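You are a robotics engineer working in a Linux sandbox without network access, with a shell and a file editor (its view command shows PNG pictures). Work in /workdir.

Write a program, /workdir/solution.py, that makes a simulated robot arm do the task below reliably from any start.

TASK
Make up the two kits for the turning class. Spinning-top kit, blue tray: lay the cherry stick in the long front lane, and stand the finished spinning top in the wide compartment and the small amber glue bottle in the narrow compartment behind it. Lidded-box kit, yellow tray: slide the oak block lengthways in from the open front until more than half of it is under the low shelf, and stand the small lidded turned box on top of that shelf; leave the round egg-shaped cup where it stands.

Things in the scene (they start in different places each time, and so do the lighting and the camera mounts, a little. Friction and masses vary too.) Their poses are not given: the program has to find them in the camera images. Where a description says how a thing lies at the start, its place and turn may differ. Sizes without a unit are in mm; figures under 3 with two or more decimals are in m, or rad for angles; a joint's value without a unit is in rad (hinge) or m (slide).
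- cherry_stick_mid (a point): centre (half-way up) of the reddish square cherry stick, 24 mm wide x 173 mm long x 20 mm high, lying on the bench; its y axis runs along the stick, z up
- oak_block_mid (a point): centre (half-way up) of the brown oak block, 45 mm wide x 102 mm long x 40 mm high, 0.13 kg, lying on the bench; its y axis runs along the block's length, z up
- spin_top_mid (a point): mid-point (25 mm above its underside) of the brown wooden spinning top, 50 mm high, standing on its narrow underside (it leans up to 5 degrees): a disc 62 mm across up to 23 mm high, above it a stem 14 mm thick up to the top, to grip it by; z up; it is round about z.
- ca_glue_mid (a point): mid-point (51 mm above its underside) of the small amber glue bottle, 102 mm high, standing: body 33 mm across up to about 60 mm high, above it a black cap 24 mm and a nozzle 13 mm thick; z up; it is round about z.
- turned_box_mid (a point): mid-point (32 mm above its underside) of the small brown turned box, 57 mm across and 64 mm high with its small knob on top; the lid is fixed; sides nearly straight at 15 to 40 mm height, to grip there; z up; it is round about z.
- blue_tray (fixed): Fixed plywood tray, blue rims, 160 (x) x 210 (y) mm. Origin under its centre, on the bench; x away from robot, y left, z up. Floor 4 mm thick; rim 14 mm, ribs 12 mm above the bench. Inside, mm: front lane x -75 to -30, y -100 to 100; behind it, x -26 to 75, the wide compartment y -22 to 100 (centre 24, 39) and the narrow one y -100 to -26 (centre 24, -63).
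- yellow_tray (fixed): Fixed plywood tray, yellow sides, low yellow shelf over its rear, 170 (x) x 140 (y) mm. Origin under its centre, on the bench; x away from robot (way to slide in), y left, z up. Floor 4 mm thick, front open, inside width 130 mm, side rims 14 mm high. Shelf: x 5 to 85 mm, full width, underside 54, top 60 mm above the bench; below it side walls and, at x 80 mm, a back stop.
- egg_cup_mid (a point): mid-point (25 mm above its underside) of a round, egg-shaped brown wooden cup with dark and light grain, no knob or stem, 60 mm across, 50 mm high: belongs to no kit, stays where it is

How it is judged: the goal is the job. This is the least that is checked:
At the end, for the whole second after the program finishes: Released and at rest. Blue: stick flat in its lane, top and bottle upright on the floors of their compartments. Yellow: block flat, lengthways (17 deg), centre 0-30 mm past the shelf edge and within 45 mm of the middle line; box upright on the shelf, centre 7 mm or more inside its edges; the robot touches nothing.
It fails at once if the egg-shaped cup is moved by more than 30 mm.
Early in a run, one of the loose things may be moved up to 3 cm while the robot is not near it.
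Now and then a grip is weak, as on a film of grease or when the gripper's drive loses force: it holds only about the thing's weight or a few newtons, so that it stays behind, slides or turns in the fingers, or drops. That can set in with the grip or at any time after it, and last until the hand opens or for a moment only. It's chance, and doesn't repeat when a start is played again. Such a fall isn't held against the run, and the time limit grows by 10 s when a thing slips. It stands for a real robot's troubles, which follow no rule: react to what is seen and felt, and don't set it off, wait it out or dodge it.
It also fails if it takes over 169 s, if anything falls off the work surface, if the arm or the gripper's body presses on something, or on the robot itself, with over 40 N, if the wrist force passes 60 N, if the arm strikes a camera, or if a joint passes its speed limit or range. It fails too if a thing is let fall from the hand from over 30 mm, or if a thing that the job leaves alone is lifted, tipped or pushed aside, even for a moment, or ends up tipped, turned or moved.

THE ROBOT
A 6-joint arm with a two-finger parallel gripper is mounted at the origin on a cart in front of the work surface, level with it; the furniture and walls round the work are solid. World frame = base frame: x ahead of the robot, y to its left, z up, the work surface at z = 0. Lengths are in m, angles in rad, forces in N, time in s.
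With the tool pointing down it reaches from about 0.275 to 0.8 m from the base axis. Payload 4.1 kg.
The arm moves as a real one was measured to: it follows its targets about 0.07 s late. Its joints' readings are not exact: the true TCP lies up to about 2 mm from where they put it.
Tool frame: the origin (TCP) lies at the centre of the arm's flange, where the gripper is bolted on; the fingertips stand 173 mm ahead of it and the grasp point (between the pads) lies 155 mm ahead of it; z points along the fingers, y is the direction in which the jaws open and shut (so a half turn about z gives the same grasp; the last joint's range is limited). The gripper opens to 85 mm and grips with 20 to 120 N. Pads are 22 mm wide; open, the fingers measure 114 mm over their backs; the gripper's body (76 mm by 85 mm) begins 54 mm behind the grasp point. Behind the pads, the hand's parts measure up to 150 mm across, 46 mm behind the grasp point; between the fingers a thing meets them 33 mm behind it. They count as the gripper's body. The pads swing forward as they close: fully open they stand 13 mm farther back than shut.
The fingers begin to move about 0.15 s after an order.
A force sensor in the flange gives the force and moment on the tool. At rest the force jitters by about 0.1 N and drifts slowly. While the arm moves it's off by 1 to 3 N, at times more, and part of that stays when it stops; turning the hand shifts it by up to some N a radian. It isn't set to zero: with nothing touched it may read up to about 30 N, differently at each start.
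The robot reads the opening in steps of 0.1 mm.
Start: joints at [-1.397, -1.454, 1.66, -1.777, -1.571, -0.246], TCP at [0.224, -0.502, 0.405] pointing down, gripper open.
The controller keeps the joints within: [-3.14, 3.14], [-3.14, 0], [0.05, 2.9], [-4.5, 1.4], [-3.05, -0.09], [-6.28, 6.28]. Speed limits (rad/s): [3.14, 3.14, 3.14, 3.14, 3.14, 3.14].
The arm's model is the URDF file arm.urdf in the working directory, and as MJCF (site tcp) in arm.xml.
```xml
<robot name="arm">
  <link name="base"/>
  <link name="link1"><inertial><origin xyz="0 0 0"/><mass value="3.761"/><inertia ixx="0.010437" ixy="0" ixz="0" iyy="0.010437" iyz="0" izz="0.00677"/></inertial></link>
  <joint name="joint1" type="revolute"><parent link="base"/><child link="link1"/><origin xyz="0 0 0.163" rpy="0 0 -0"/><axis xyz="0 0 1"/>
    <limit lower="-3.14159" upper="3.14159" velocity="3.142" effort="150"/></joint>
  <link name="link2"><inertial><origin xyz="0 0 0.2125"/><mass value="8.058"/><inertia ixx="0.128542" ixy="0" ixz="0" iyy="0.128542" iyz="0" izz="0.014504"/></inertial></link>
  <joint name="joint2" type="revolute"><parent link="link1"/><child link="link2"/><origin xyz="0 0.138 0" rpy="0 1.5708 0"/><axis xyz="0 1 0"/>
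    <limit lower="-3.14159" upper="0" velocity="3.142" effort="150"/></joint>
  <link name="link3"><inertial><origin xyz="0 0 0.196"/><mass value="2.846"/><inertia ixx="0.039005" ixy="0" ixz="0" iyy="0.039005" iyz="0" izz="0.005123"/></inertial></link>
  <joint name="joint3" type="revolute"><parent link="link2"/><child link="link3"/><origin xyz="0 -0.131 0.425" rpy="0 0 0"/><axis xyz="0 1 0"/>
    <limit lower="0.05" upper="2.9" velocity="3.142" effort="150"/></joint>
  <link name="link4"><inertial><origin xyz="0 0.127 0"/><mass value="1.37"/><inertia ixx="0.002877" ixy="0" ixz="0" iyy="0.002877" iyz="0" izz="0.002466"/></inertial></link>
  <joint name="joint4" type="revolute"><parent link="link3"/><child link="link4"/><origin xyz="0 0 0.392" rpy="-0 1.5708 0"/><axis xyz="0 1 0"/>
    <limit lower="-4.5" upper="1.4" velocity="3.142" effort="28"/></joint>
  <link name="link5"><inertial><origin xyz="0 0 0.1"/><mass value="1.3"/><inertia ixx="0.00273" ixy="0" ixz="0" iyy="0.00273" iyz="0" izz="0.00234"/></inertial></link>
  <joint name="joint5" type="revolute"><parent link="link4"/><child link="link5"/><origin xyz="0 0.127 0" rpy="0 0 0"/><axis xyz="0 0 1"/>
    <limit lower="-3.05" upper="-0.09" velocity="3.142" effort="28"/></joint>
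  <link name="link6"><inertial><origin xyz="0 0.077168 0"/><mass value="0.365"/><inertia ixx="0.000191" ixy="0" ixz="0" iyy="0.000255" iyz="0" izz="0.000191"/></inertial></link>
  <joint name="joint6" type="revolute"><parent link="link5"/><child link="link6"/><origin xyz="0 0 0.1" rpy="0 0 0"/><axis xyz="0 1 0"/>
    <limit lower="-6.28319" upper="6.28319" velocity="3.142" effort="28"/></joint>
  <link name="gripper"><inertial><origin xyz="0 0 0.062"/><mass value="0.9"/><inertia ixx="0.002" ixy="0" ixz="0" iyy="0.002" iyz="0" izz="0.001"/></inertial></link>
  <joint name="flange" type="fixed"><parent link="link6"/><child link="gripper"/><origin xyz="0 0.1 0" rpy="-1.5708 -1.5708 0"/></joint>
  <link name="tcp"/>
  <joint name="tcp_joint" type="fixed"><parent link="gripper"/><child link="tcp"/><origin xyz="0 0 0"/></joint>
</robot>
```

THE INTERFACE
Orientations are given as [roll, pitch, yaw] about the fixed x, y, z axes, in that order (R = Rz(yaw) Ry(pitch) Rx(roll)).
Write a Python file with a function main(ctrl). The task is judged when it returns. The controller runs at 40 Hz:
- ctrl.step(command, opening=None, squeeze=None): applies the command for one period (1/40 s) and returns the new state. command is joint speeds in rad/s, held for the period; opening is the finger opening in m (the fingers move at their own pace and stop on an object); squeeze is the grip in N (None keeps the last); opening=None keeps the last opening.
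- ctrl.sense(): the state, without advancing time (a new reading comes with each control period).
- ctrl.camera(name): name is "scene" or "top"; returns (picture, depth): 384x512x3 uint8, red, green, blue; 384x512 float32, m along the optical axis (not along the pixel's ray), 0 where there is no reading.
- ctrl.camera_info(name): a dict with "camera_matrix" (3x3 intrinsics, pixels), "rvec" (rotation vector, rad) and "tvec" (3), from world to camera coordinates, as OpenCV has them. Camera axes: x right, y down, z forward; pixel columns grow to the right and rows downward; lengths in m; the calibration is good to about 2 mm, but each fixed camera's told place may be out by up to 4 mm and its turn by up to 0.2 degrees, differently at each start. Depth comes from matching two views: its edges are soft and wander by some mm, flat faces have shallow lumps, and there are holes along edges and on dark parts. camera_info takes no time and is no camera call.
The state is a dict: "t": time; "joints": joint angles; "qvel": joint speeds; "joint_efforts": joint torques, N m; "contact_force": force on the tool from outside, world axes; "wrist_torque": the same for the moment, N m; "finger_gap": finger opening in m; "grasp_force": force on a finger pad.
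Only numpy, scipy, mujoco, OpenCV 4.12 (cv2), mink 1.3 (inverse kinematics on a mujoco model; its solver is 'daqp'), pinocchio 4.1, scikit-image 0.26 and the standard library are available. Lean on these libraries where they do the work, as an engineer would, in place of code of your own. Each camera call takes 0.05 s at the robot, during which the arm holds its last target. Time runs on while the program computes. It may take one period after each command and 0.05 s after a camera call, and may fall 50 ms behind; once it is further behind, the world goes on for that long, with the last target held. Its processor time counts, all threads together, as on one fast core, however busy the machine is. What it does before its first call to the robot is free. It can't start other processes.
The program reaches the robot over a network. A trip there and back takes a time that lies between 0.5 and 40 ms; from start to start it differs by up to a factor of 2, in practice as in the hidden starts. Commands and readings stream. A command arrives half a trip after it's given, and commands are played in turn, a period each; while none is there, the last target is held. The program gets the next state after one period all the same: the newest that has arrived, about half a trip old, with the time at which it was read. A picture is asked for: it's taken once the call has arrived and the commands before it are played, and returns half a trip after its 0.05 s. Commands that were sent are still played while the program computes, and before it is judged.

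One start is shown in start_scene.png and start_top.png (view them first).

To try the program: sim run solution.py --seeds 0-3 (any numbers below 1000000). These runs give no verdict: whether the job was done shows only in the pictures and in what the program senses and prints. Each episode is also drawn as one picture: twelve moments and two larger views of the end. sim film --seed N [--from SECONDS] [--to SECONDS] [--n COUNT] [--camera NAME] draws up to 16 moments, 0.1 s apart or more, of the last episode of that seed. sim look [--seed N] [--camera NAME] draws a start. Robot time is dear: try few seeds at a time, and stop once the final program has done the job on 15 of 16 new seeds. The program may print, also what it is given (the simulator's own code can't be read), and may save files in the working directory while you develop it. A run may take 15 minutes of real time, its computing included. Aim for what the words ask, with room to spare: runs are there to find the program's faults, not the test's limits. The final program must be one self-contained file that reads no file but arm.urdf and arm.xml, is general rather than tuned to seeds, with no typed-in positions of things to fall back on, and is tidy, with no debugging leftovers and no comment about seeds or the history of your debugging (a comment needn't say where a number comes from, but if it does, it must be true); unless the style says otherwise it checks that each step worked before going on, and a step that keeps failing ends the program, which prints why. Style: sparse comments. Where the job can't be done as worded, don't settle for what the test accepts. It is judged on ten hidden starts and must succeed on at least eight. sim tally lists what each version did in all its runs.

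```bash
cd /workdir; ls -la; cat arm.xml; sim --help; nproc
```

View /workdir/start_scene.png

View /workdir/start_top.png

```text
total 640
drwxr-xr-x  3 agent agent   4096 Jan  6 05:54 .
drwxr-xr-x 23 root  root    4096 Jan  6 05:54 ..
-rw-r--r--  1 agent agent   2848 Jan  1  1970 arm.urdf
-rw-r--r--  1 agent agent   1903 Jan  1  1970 arm.xml
drwxr-xr-x  2 agent agent   4096 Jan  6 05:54 pics
-rw-r--r--  1 agent agent 308908 Jan  1  1970 start_scene.png
-rw-r--r--  1 agent agent 323561 Jan  1  1970 start_top.png
<mujoco model="arm">
  <compiler angle="radian" eulerseq="XYZ"/>
  <worldbody>
    <body name="link1" pos="0 0 0.163" euler="0 0 -0">
      <joint name="joint1" axis="0 0 1" range="-3.14159 3.14159" armature="2.92"/>
      <inertial pos="0 0 0" mass="3.761" fullinertia="0.010437 0.010437 0.00677 0 0 0"/>
      <body name="link2" pos="0 0.138 0" euler="0 1.5708 0">
        <joint name="joint2" axis="0 1 0" range="-3.14159 0" armature="2.92"/>
        <inertial pos="0 0 0.2125" mass="8.058" fullinertia="0.128542 0.128542 0.014504 0 0 0"/>
        <body name="link3" pos="0 -0.131 0.425" euler="0 0 0">
          <joint name="joint3" axis="0 1 0" range="0.05 2.9" armature="2.59"/>
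          <inertial pos="0 0 0.196" mass="2.846" fullinertia="0.039005 0.039005 0.005123 0 0 0"/>
          <body name="link4" pos="0 0 0.392" euler="-0 1.5708 0">
            <joint name="joint4" axis="0 1 0" range="-4.5 1.4" armature="0.302"/>
            <inertial pos="0 0.127 0" mass="1.37" fullinertia="0.002877 0.002877 0.002466 0 0 0"/>
            <body name="link5" pos="0 0.127 0" euler="0 0 0">
              <joint name="joint5" axis="0 0 1" range="-3.05 -0.09" armature="0.297"/>
              <inertial pos="0 0 0.1" mass="1.3" fullinertia="0.00273 0.00273 0.00234 0 0 0"/>
              <body name="link6" pos="0 0 0.1" euler="0 0 0">
                <joint name="joint6" axis="0 1 0" range="-6.28319 6.28319" armature="0.292"/>
                <inertial pos="0 0.077168 0" mass="0.365" fullinertia="0.000191 0.000255 0.000191 0 0 0"/>
                <body name="gripper" pos="0 0.1 0" euler="-1.5708 -1.5708 0">
                  <inertial pos="0 0 0.062" mass="0.9" diaginertia="0.002 0.002 0.001"/>
                  <site name="tcp" pos="0 0 0"/>
                </body>
              </body>
            </body>
          </body>
        </body>
      </body>
    </body>
  </worldbody>
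</mujoco>usage: sim [-h] {run,look,film,tally} ...

positional arguments:
  {run,look,film,tally}

options:
  -h, --help            show this help message and exit
4
```

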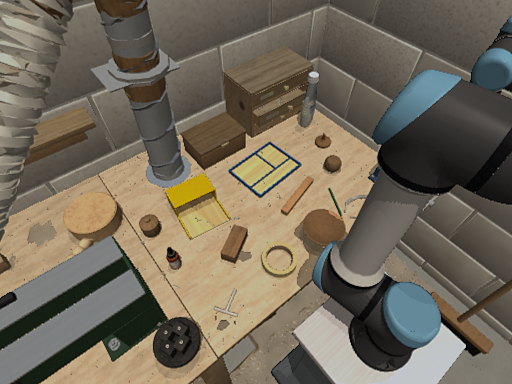

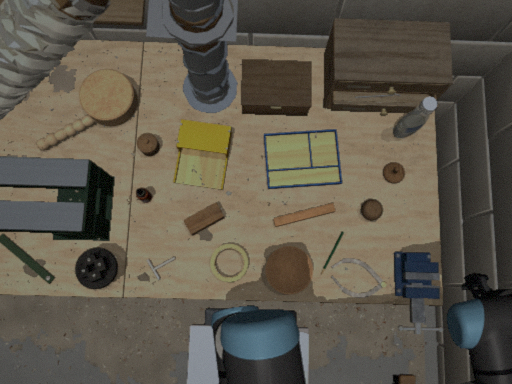

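```bash
cd /workdir; sim run -h; sim look -h; sim film -h; sim tally; for s in 1 2 3 4 5 6; do sim look --seed $s --camera top; done; ls pics
```

```text
usage: sim run [-h] [--seeds SEEDS] [--film] program

positional arguments:
  program

options:
  -h, --help     show this help message and exit
  --seeds SEEDS
  --film
usage: sim look [-h] [--seed SEED] [--camera CAMERA]

options:
  -h, --help       show this help message and exit
  --seed SEED
  --camera CAMERA
usage: sim film [-h] [--seed SEED] [--from START] [--to STOP] [--n N]
                [--camera CAMERA]

options:
  -h, --help       show this help message and exit
  --seed SEED
  --from START
  --to STOP
  --n N
  --camera CAMERA
no runs yet
picture: /workdir/pics/look_1.png
picture: /workdir/pics/look_2.png
picture: /workdir/pics/look_3.png
picture: /workdir/pics/look_4.png
picture: /workdir/pics/look_5.png
picture: /workdir/pics/look_6.png
look_1.png
look_2.png
look_3.png
look_4.png
look_5.png
look_6.png
```

```bash
cd /workdir; python3 -c "
import cv2,numpy as np
im=[cv2.imread(f'pics/look_{i}.png') for i in range(1,7)]
print(im[0].shape)
cv2.imwrite('m.png',np.vstack([np.hstack(im[:3]),np.hstack(im[3:])]))"
```

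View /workdir/m.png

```text
(384, 512, 3)
```

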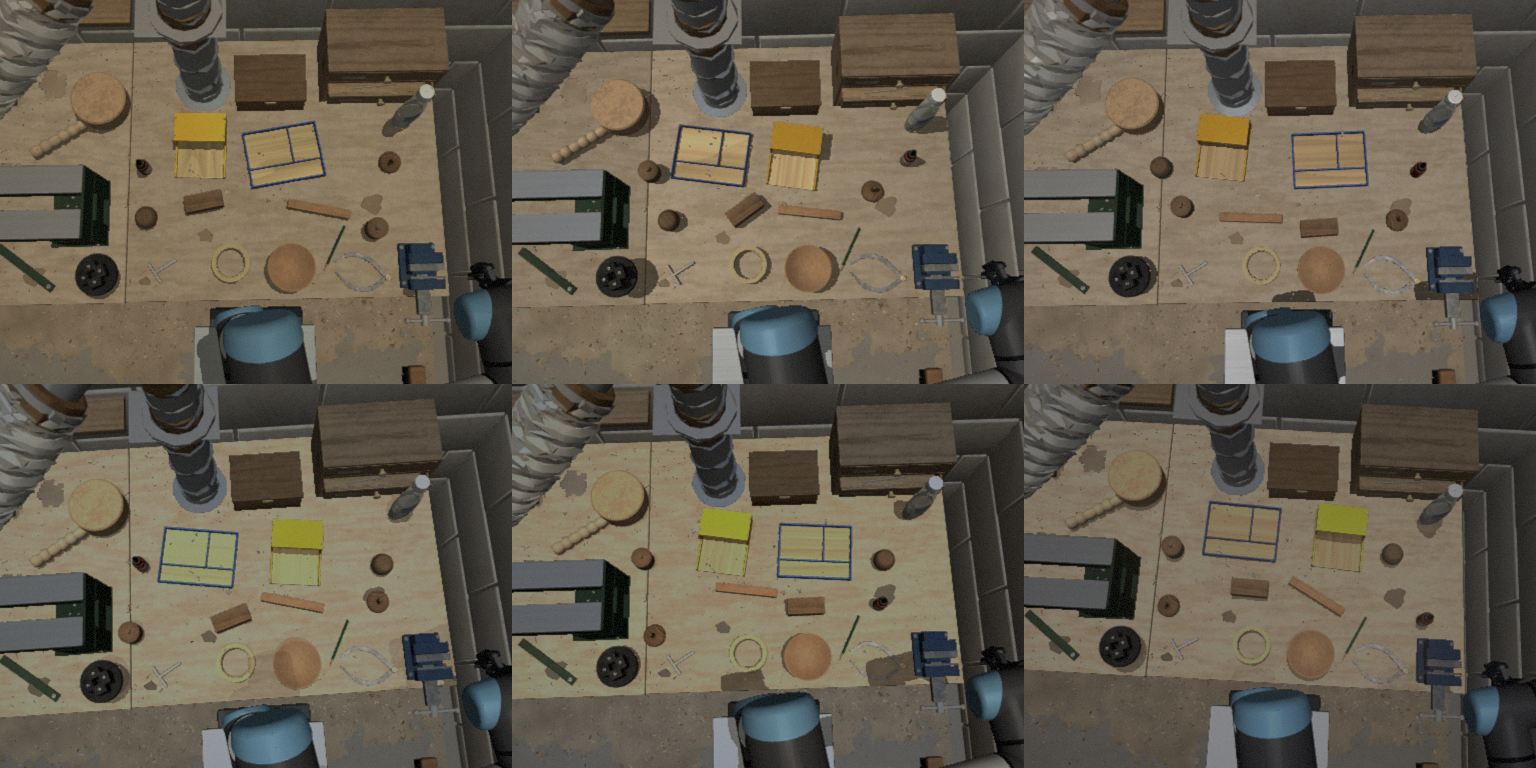

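```bash
cd /workdir; mkdir -p data; cat > cap.py <<'E'
import numpy as np, pickle, glob, time
def main(ctrl):
    d={}
    for c in ("top","scene"):
        d[c+"_info"]=ctrl.camera_info(c)
        d[c]=[ctrl.camera(c) for _ in range(4)]
    d["s"]=ctrl.sense()
    print(d["s"], d["top_info"], d["scene_info"])
    pickle.dump(d,open(f"data/c_{time.time_ns()}.pkl","wb"))
E
time sim run cap.py --seeds 0-11 | cut -c1-1500 | head -60; ls -la data
```

```text
seed 0: ran (1.77 s)
  peaks (forces smoothed over 0.04 s; joint_speed as a share of its limit): {'wrist_N': 0.02, 'joint_speed': 0.0}
  printed:
    {'t': 0.4667, 'joints': array([-1.3971  , -1.4535  ,  1.659996, -1.777296, -1.5708  , -0.246108]), 'qvel': array([ 0.00011737,  0.00066549,  0.00024009, -0.00091676,  0.00146299,
           -0.00063291]), 'joint_efforts': array([-1.86166580e-03, -2.79373477e+01, -2.26636538e+01, -2.50583317e+00,
            6.47241971e-03,  7.35893470e-04]), 'contact_force': array([  4.83799   ,   9.52558406, -15.72919117]), 'wrist_torque': array([ 0.29766899, -0.01542558,  0.07891248]), 'grasp_force': 0.0, 'finger_gap': 0.085375} {'camera_matrix': array([[492.79688322,   0.        , 262.24120829],
           [  0.        , 492.79688322, 189.6845843 ],
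           [  0.        ,   0.        ,   1.        ]]), 'rvec': array([ 2.10703513, -2.11288402,  0.22665069]), 'tvec': array([-0.00249891,  0.53245614,  1.26253057])} {'camera_matrix': array([[320.67012834,   0.        , 257.23185695],
           [  0.        , 320.67012834, 190.21389647],
           [  0.        ,   0.        ,   1.        ]]), 'rvec': array([ 1.07918249, -2.5101066 ,  0.86126513]), 'tvec': array([0.31846436, 0.33800452, 0.79339942])}
seed 1: ran (1.77 s)
  peaks (forces smoothed over 0.04 s; joint_speed as a share of its limit): {'wrist_N': 0.02, 'joint_speed': 0.0}
  printed:
    {'t': 0.4667, 'joints': array([-1.3971  , -1.4535  ,  1.659996, -1.777296, -1.5708  , -0.246108]), 'qvel': array([ 9.49463875e-04,  3.29055866e-05,  5.95355988e-05,  2.44375793e-04,
           -2.10819189e-04,  6.90598888e-05]), 'joint_efforts': array([-3.46899705e-03, -2.79416468e+01, -2.26677453e+01, -2.50699034e+00,
            1.74834298e-03,  1.39569764e-03]), 'contact_force': array([ 1.36573081, -8.88115765, -3.90727542]), 'wrist_torque': array([0.02028726, 0.00298588, 0.00525351]), 'grasp_force': 0.0, 'finger_gap': 0.085375} {'camera_matrix': array([[492.79688322,   0.        , 262.24120829],
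           [  0.        , 492.79688322, 189.6845843 ],
           [  0.        ,   0.        ,   1.        ]]), 'rvec': array([ 2.10575255, -2.1453702 ,  0.20701434]), 'tvec': array([-0.01420848,  0.50316966,  1.27186662])} {'camera_matrix': array([[320.67012834,   0.        , 257.23185695],
           [  0.        , 320.67012834, 190.21389647],
           [  0.        ,   0.        ,   1.        ]]), 'rvec': array([ 1.15520825, -2.46692594,  0.86076974]), 'tvec': array([0.34365341, 0.36178904, 0.78684639])}
seed 2: ran (1.77 s)
  peaks (forces smoothed over 0.04 s; joint_speed as a share of its limit): {'wrist_N': 0.02, 'joint_speed': 0.0}
  printed:
    {'t': 0.4667, 'joints': array([-1.3971  , -1.4535  ,  1.660008, -1.777296, -1.5708  , -0.246096]), 'qvel': array([ 0.00015676, -0.00032485, -0.00052046, -0.00159028,  0.0004476 ,
            0.00068097]), 'joint_efforts': array([ 6.43215901e-03, -2.79392870e+01, -2.26701291e+01, -2.50671516e+00,
            5.09964131e-03, -2.08531559e-03]), 'contact_force': array([ -0.1930097 ,  -3.56426999, -13.63622242]), 'wrist_torque': array([ 0.09439938, -0.20003177,  0.04879448]), 'grasp_force': 0.0, 'finger_gap': 0.085375} {'camera_matrix': array([[492.79688322,   0.        , 262.24120829],
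           [  0.        , 492.79688322, 189.6845843 ],
           [  0.        ,   0.        ,   1.        ]]), 'rvec': array([ 2.08408857, -2.13674524,  0.21335133]), 'tvec': array([-0.00370807,  0.51680721,  1.29178786])} {'camera_matrix': array([[320.67012834,   0.        , 257.23185695],
           [  0.        , 320.67012834, 190.21389647],
           [  0.        ,   0.        ,   1.        ]]), 'rvec': array([ 1.14175729, -2.48420212,  0.86346452]), 'tvec': array([0.3090699 , 0.3572823 , 0.79877174])}
seed 3: ran (1.81 s)
  peaks (forces smoothed over 0.04 s; joint_speed as a share of its limit): {'wrist_N': 0.02, 'joint_speed': 0.0}
  printed:
    {'t': 0.5, 'joints': array([-1.3971  , -1.4535  ,  1.660008, -1.777296, -1.5708  , -0.246108]), 'qvel': array([ 0.00043059,  0.00036592,  0.00076177,  0.00014339, -0.00077483,
            0.00065374]), 'joint_efforts': array([ 1.47319823e-03, -2.79404995e+01, -2.26785144e+01, -2.50621001e+00,
            9.75004342e-03, -3.01427544e-03]), 'contact_force': array([4.47610647, 0.02083073, 0.32725641]), 'wrist_torque': array([-0.00414121, -0.05614574,  0.03563525]), 'grasp_force': 0.0, 'finger_gap': 0.085375} {'camera_matrix': array([[492.79688322,   0.        , 262.24120829],
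           [  0.        , 492.79688322, 189.6845843 ],
           [  0.        ,   0.        ,   1.        ]]), 'rvec': array([ 2.10295421, -2.13041179,  0.20139915]), 'tvec': array([-0.00829104,  0.51615969,  1.29007789])} {'camera_matrix': array([[320.67012834,   0.        , 257.23185695],
           [  0.        , 320.67012834, 190.21389647],
           [  0.        ,   0.        ,   1.        ]]), 'rvec': array([ 1.18708217, -2.46886684,  0.86264074]), 'tvec': array([0.31739071, 0.36703783, 0.80129109])}
seed 4: ran (1.76 s)
  peaks (forces smoothed over 0.04 s; joint_speed as a share of its limit): {'wrist_N': 0.02, 'joint_speed': 0.0}
  printed:
    {'t': 0.4583, 'joints': array([-1.3971  , -1.4535  ,  1.659996, -1.777296, -1.5708  , -0.246096]), 'qvel': array([ 0.00013401,  0.00022002, -0.00059784, -0.00073697,  0.00034812,
            0.00034304]), 'joint_efforts': array([ 1.64586537e-03, -2.79408038e+01, -2.26755732e+01, -2.50900701e+00,
            2.02987110e-03,  8.41360150e-03]), 'contact_force': array([-11.3764932 ,  -1.13415463,  -3.77397602]), 'wrist_torque': array([-0.04810344,  0.30833879,  0.07174689]), 'grasp_force': 0.0, 'finger_gap': 0.085375} {'camera_matrix': array([[492.79688322,   0.        , 262.24120829],
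           [  0.        , 492.79688322, 189.6845843 ],
           [  0.        ,   0.        ,   1.        ]]), 'rvec': array([ 2.03244242, -2.18297475,  0.22868745]), 'tvec': array([0.01163276, 0.53778106, 1.25532988])} {'camera_matrix': array([[320.67012834,   0.        , 257.23185695],
           [  0.        , 320.67012834, 190.21389647],
           [  0.        ,   0.        ,   1.        ]]), 'rvec': array([ 1.13681707, -2.49461833,  0.86462593]), 'tvec': array([0.33109456, 0.35942242, 0.81551284])}
seed 5: ran (1.78 s)
  peaks (forces smoothed over 0.04 s; joint_speed as a share of its limit): {'wrist_N': 0.02, 'joint_speed': 0.0}
  printed:
    {'t': 0.4833, 'joints': array([-1.3971  , -1.4535  ,  1.659996, -1.777296, -1.5708  , -0.246096]), 'qvel': array([-0.00019368, -0.00031855, -0.00060368, -0.00034416,  0.00019207,
            0.00020236]), 'joint_efforts': array([ 2.79331302e-05, -2.79378161e+01, -2.26670045e+01, -2.50988420e+00,
            7.07606579e-04, -3.54355032e-03]), 'contact_force': array([  2.01752072, -11.46083532,  -2.34239674]), 'wrist_torque': array([-0.75174961, -0.0874258 , -0.30442301]), 'grasp_force': 0.0, 'finger_gap': 0.085375} {'camera_matrix': array([[492.79688322,   0.        , 262.24120829],
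           [  0.        , 492.79688322, 189.6845843 ],
           [  0.        ,   0.        ,   1.        ]]), 'rvec': array([ 2.06806688, -2.14277639,  0.23182516]), 'tvec': array([-8.85288580e-04,  5.24592813e-01,  1.28720912e+00])} {'camera_matrix': array([[320.67012834,   0.        , 257.23185695],
           [  0.        , 320.67012834, 190.21389647],
           [  0.        ,   0.        ,   1.        ]]), 'rvec': array([ 1.13269002, -2.45055652,  0.89327502]), 'tvec': array([0.34611607, 0.37057318, 0.78273722])}
total 129080
drwxr-xr-x 2 agent agent     4096 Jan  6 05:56 .
drwxr-xr-x 4 agent agent     4096 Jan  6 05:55 ..
-rw-r--r-- 1 agent agent 11011993 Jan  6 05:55 c_1799214957754745588.pkl
-rw-r--r-- 1 agent agent 11011993 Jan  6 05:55 c_1799214957924374769.pkl
-rw-r--r-- 1 agent agent 11011993 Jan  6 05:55 c_1799214959199949649.pkl
-rw-r--r-- 1 agent agent 11011993 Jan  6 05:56 c_1799214962036925464.pkl
-rw-r--r-- 1 agent agent 11011993 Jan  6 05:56 c_1799214970283441619.pkl
-rw-r--r-- 1 agent agent 11011993 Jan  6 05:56 c_1799214970326863482.pkl
-rw-r--r-- 1 agent agent 11011993 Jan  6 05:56 c_1799214972397899344.pkl
-rw-r--r-- 1 agent agent 11011993 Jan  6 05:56 c_1799214978845503628.pkl
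-rw-r--r-- 1 agent agent 11011993 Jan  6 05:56 c_1799214986902554920.pkl
-rw-r--r-- 1 agent agent 11011993 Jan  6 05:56 c_1799214991282571751.pkl
-rw-r--r-- 1 agent agent 11011993 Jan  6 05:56 c_1799214994322284982.pkl
-rw-r--r-- 1 agent agent 11011993 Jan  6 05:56 c_1799214997994979689.pkl

real	1m3.481s
user	0m0.033s
sys	0m0.012s
```

```bash
cd /workdir; cat > v.py <<'E'
import numpy as np,pickle,glob,cv2
F=sorted(glob.glob('data/c_*.pkl'))
def cloud(d,c,k=None):
    I=d[c+'_info'];K=I['camera_matrix'];R=cv2.Rodrigues(np.array(I['rvec']))[0];t=np.array(I['tvec'])
    if k is None:
        D=np.array([f[1] for f in d[c]]);n=(D>0).sum(0);z=D.sum(0)/np.maximum(n,1)
    else: z=d[c][k][1]
    v,u=np.mgrid[:384,:512]
    P=np.stack([(u-K[0,2])/K[0,0]*z,(v-K[1,2])/K[1,1]*z,z],-1)
    W=(P-t)@R; W[z==0]=np.nan
    return W,-R.T@t
if __name__=="__main__":
    d=pickle.load(open(F[0],'rb'))
    out=[]
    for c,sl in (('top',np.s_[90:300,110:450]),('scene',np.s_[100:310,70:410])):
        W,o=cloud(d,c,0);print(o)
        D=np.array([f[1] for f in d[c]]);ok=(D>0).all(0);print('temporal',np.median(D.std(0)[sl][ok[sl]]))
        W2,_=cloud(d,c)
        r=[d[c][0][0][sl][...,::-1]]
        for w in (W,):
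            h=cv2.applyColorMap(np.clip((np.nan_to_num(w[...,2])+.01)/.08*255,0,255).astype(np.uint8),cv2.COLORMAP_TURBO);h[np.isnan(w[...,2])]=0
            r.append(h[sl])
        out.append(np.hstack(r))
    cv2.imwrite('m.png',cv2.resize(np.vstack(out),None,fx=3,fy=3,interpolation=cv2.INTER_NEAREST))
E
python3 v.py
```

View /workdir/m.png

```text
[ 0.25642613 -0.01305506  1.34354065]
temporal 0.0023559432
[0.05783358 0.39458512 0.84206537]
temporal 0.0015125939
```

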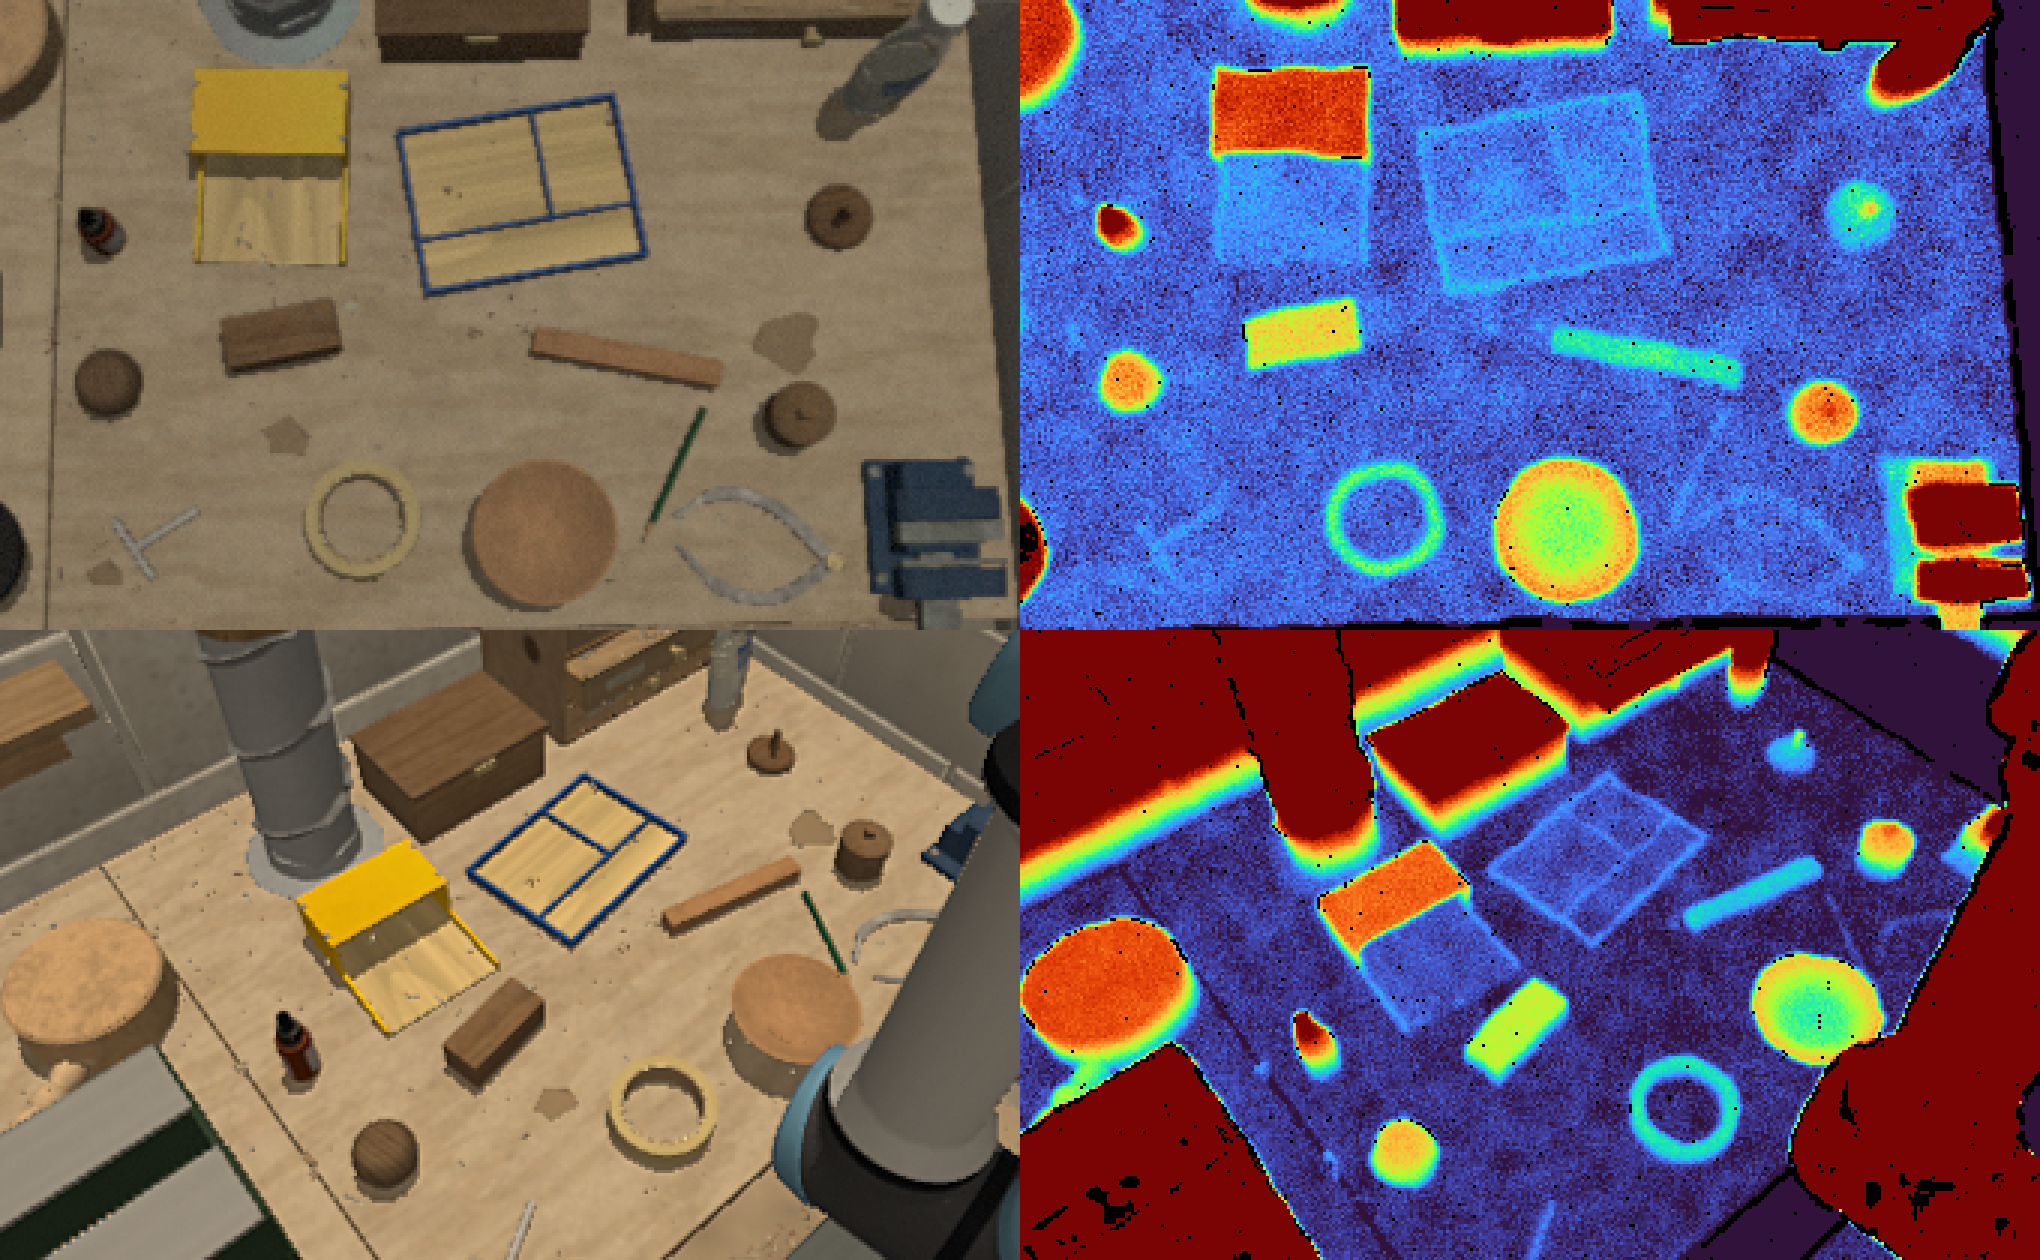

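```bash
cd /workdir; cat > v2.py <<'E'
from v import *
import matplotlib
E
cat > v2.py <<'E'
from v import *
from scipy import ndimage as ni
d=pickle.load(open(F[0],'rb'))
S=.002
H=np.full((600,900),-.1)
for c in('top','scene'):
    W,o=cloud(d,c);P=W.reshape(-1,3);P=P[np.isfinite(P[:,2])]
    i=((1.2-P[:,0])/S).astype(int);j=((.9-P[:,1])/S).astype(int);k=(i>=0)&(i<600)&(j>=0)&(j<900)
    np.maximum.at(H,(i[k],j[k]),P[k,2])
H=ni.maximum_filter(H,2)
im=cv2.applyColorMap(np.clip((H+.02)/.42*255,0,255).astype(np.uint8),cv2.COLORMAP_TURBO)
im=cv2.resize(im,None,fx=2,fy=2)
for x in np.arange(0,1.2,.1):
    r=int((1.2-x)/S*2);cv2.line(im,(0,r),(1800,r),(128,128,128));cv2.putText(im,f'{x:.1f}',(0,r),0,.6,(255,255,255))
for y in np.arange(-.9,.9,.1):
    r=int((.9-y)/S*2);cv2.line(im,(r,0),(r,1200),(128,128,128));cv2.putText(im,f'{y:.1f}',(r,20),0,.6,(255,255,255))
cv2.imwrite('m.png',im)
ims=[]
for f in F:
    d=pickle.load(open(f,'rb'))
    ims.append(np.mean([x[0] for x in d['top']],0).astype(np.uint8)[90:300,110:450,::-1])
    for c in('top','scene'):
        W,o=cloud(d,c);P=W.reshape(-1,3);P=P[np.isfinite(P[:,2])]
        P=P[(P[:,0]>.3)&(P[:,0]<.8)&(abs(P[:,1])<.4)&(abs(P[:,2])<.015)]
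        for t in(.015,.006,.004,.003):
            A=np.c_[P[:,0]-.55,P[:,1],np.ones(len(P))]
            k=np.ones(len(P),bool) if t==.015 else abs(A@w-P[:,2])<t
            w=np.linalg.lstsq(A[k],P[k,2],rcond=None)[0]
        print(c,np.round(w*1000,1),np.round(o,3),end=' ')
    print()
cv2.imwrite('m2.png',cv2.resize(np.vstack([np.hstack(ims[i:i+3]) for i in range(0,12,3)]),None,fx=2,fy=2))
E
python3 v2.py
```

View /workdir/m.png

View /workdir/m2.png

```text
top [ 1.1  1.9 -1. ] [ 0.256 -0.013  1.344] scene [ 2.4  2.5 -6.8] [0.058 0.395 0.842] 
top [ 0.4 -3.6  0.1] [ 0.256 -0.02   1.366] scene [ 2.9 -2.7  3.1] [0.047 0.386 0.852] 
top [-0.2 -0.2  4.5] [ 0.254 -0.002  1.346] scene [-2.   3.3  1. ] [0.043 0.377 0.837] 
top [3.6 2.1 1.9] [ 0.241 -0.02   1.37 ] scene [ 3.5  4.  -4.2] [0.039 0.375 0.848] 
top [-1.7  0.9 -3.5] [ 0.258 -0.015  1.341] scene [-0.5 -0.9 -2. ] [0.054 0.398 0.862] 
top [ 0.3 -0.6 -1.3] [ 0.232 -0.014  1.37 ] scene [ 1.  -1.4 -1.3] [0.048 0.403 0.84 ] 
top [ 2.7 -1.9  6.1] [ 0.241 -0.033  1.37 ] scene [ 3.5 -0.5 -0. ] [0.06  0.403 0.863] 
top [5.  1.  2.9] [ 0.258 -0.003  1.34 ] scene [ 0.7  1.  -2.5] [0.029 0.382 0.836] 
top [ 1.   3.4 -1.2] [ 0.244 -0.017  1.373] scene [3.2 1.  1.6] [0.029 0.396 0.837] 
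top [-0.7  1.9  1.1] [ 0.231 -0.007  1.36 ] scene [ 6.1 -0.7 -0.7] [0.027 0.395 0.859] 
top [ 3.  -0.7 -1. ] [ 0.228 -0.02   1.366] scene [ 3.5  2.5 -0.3] [0.04  0.408 0.839] 
top [-2.6 -0.2 -1.2] [ 0.234 -0.015  1.341] scene [-0.9 -1.9 -2.8] [0.03 0.4  0.86]
```

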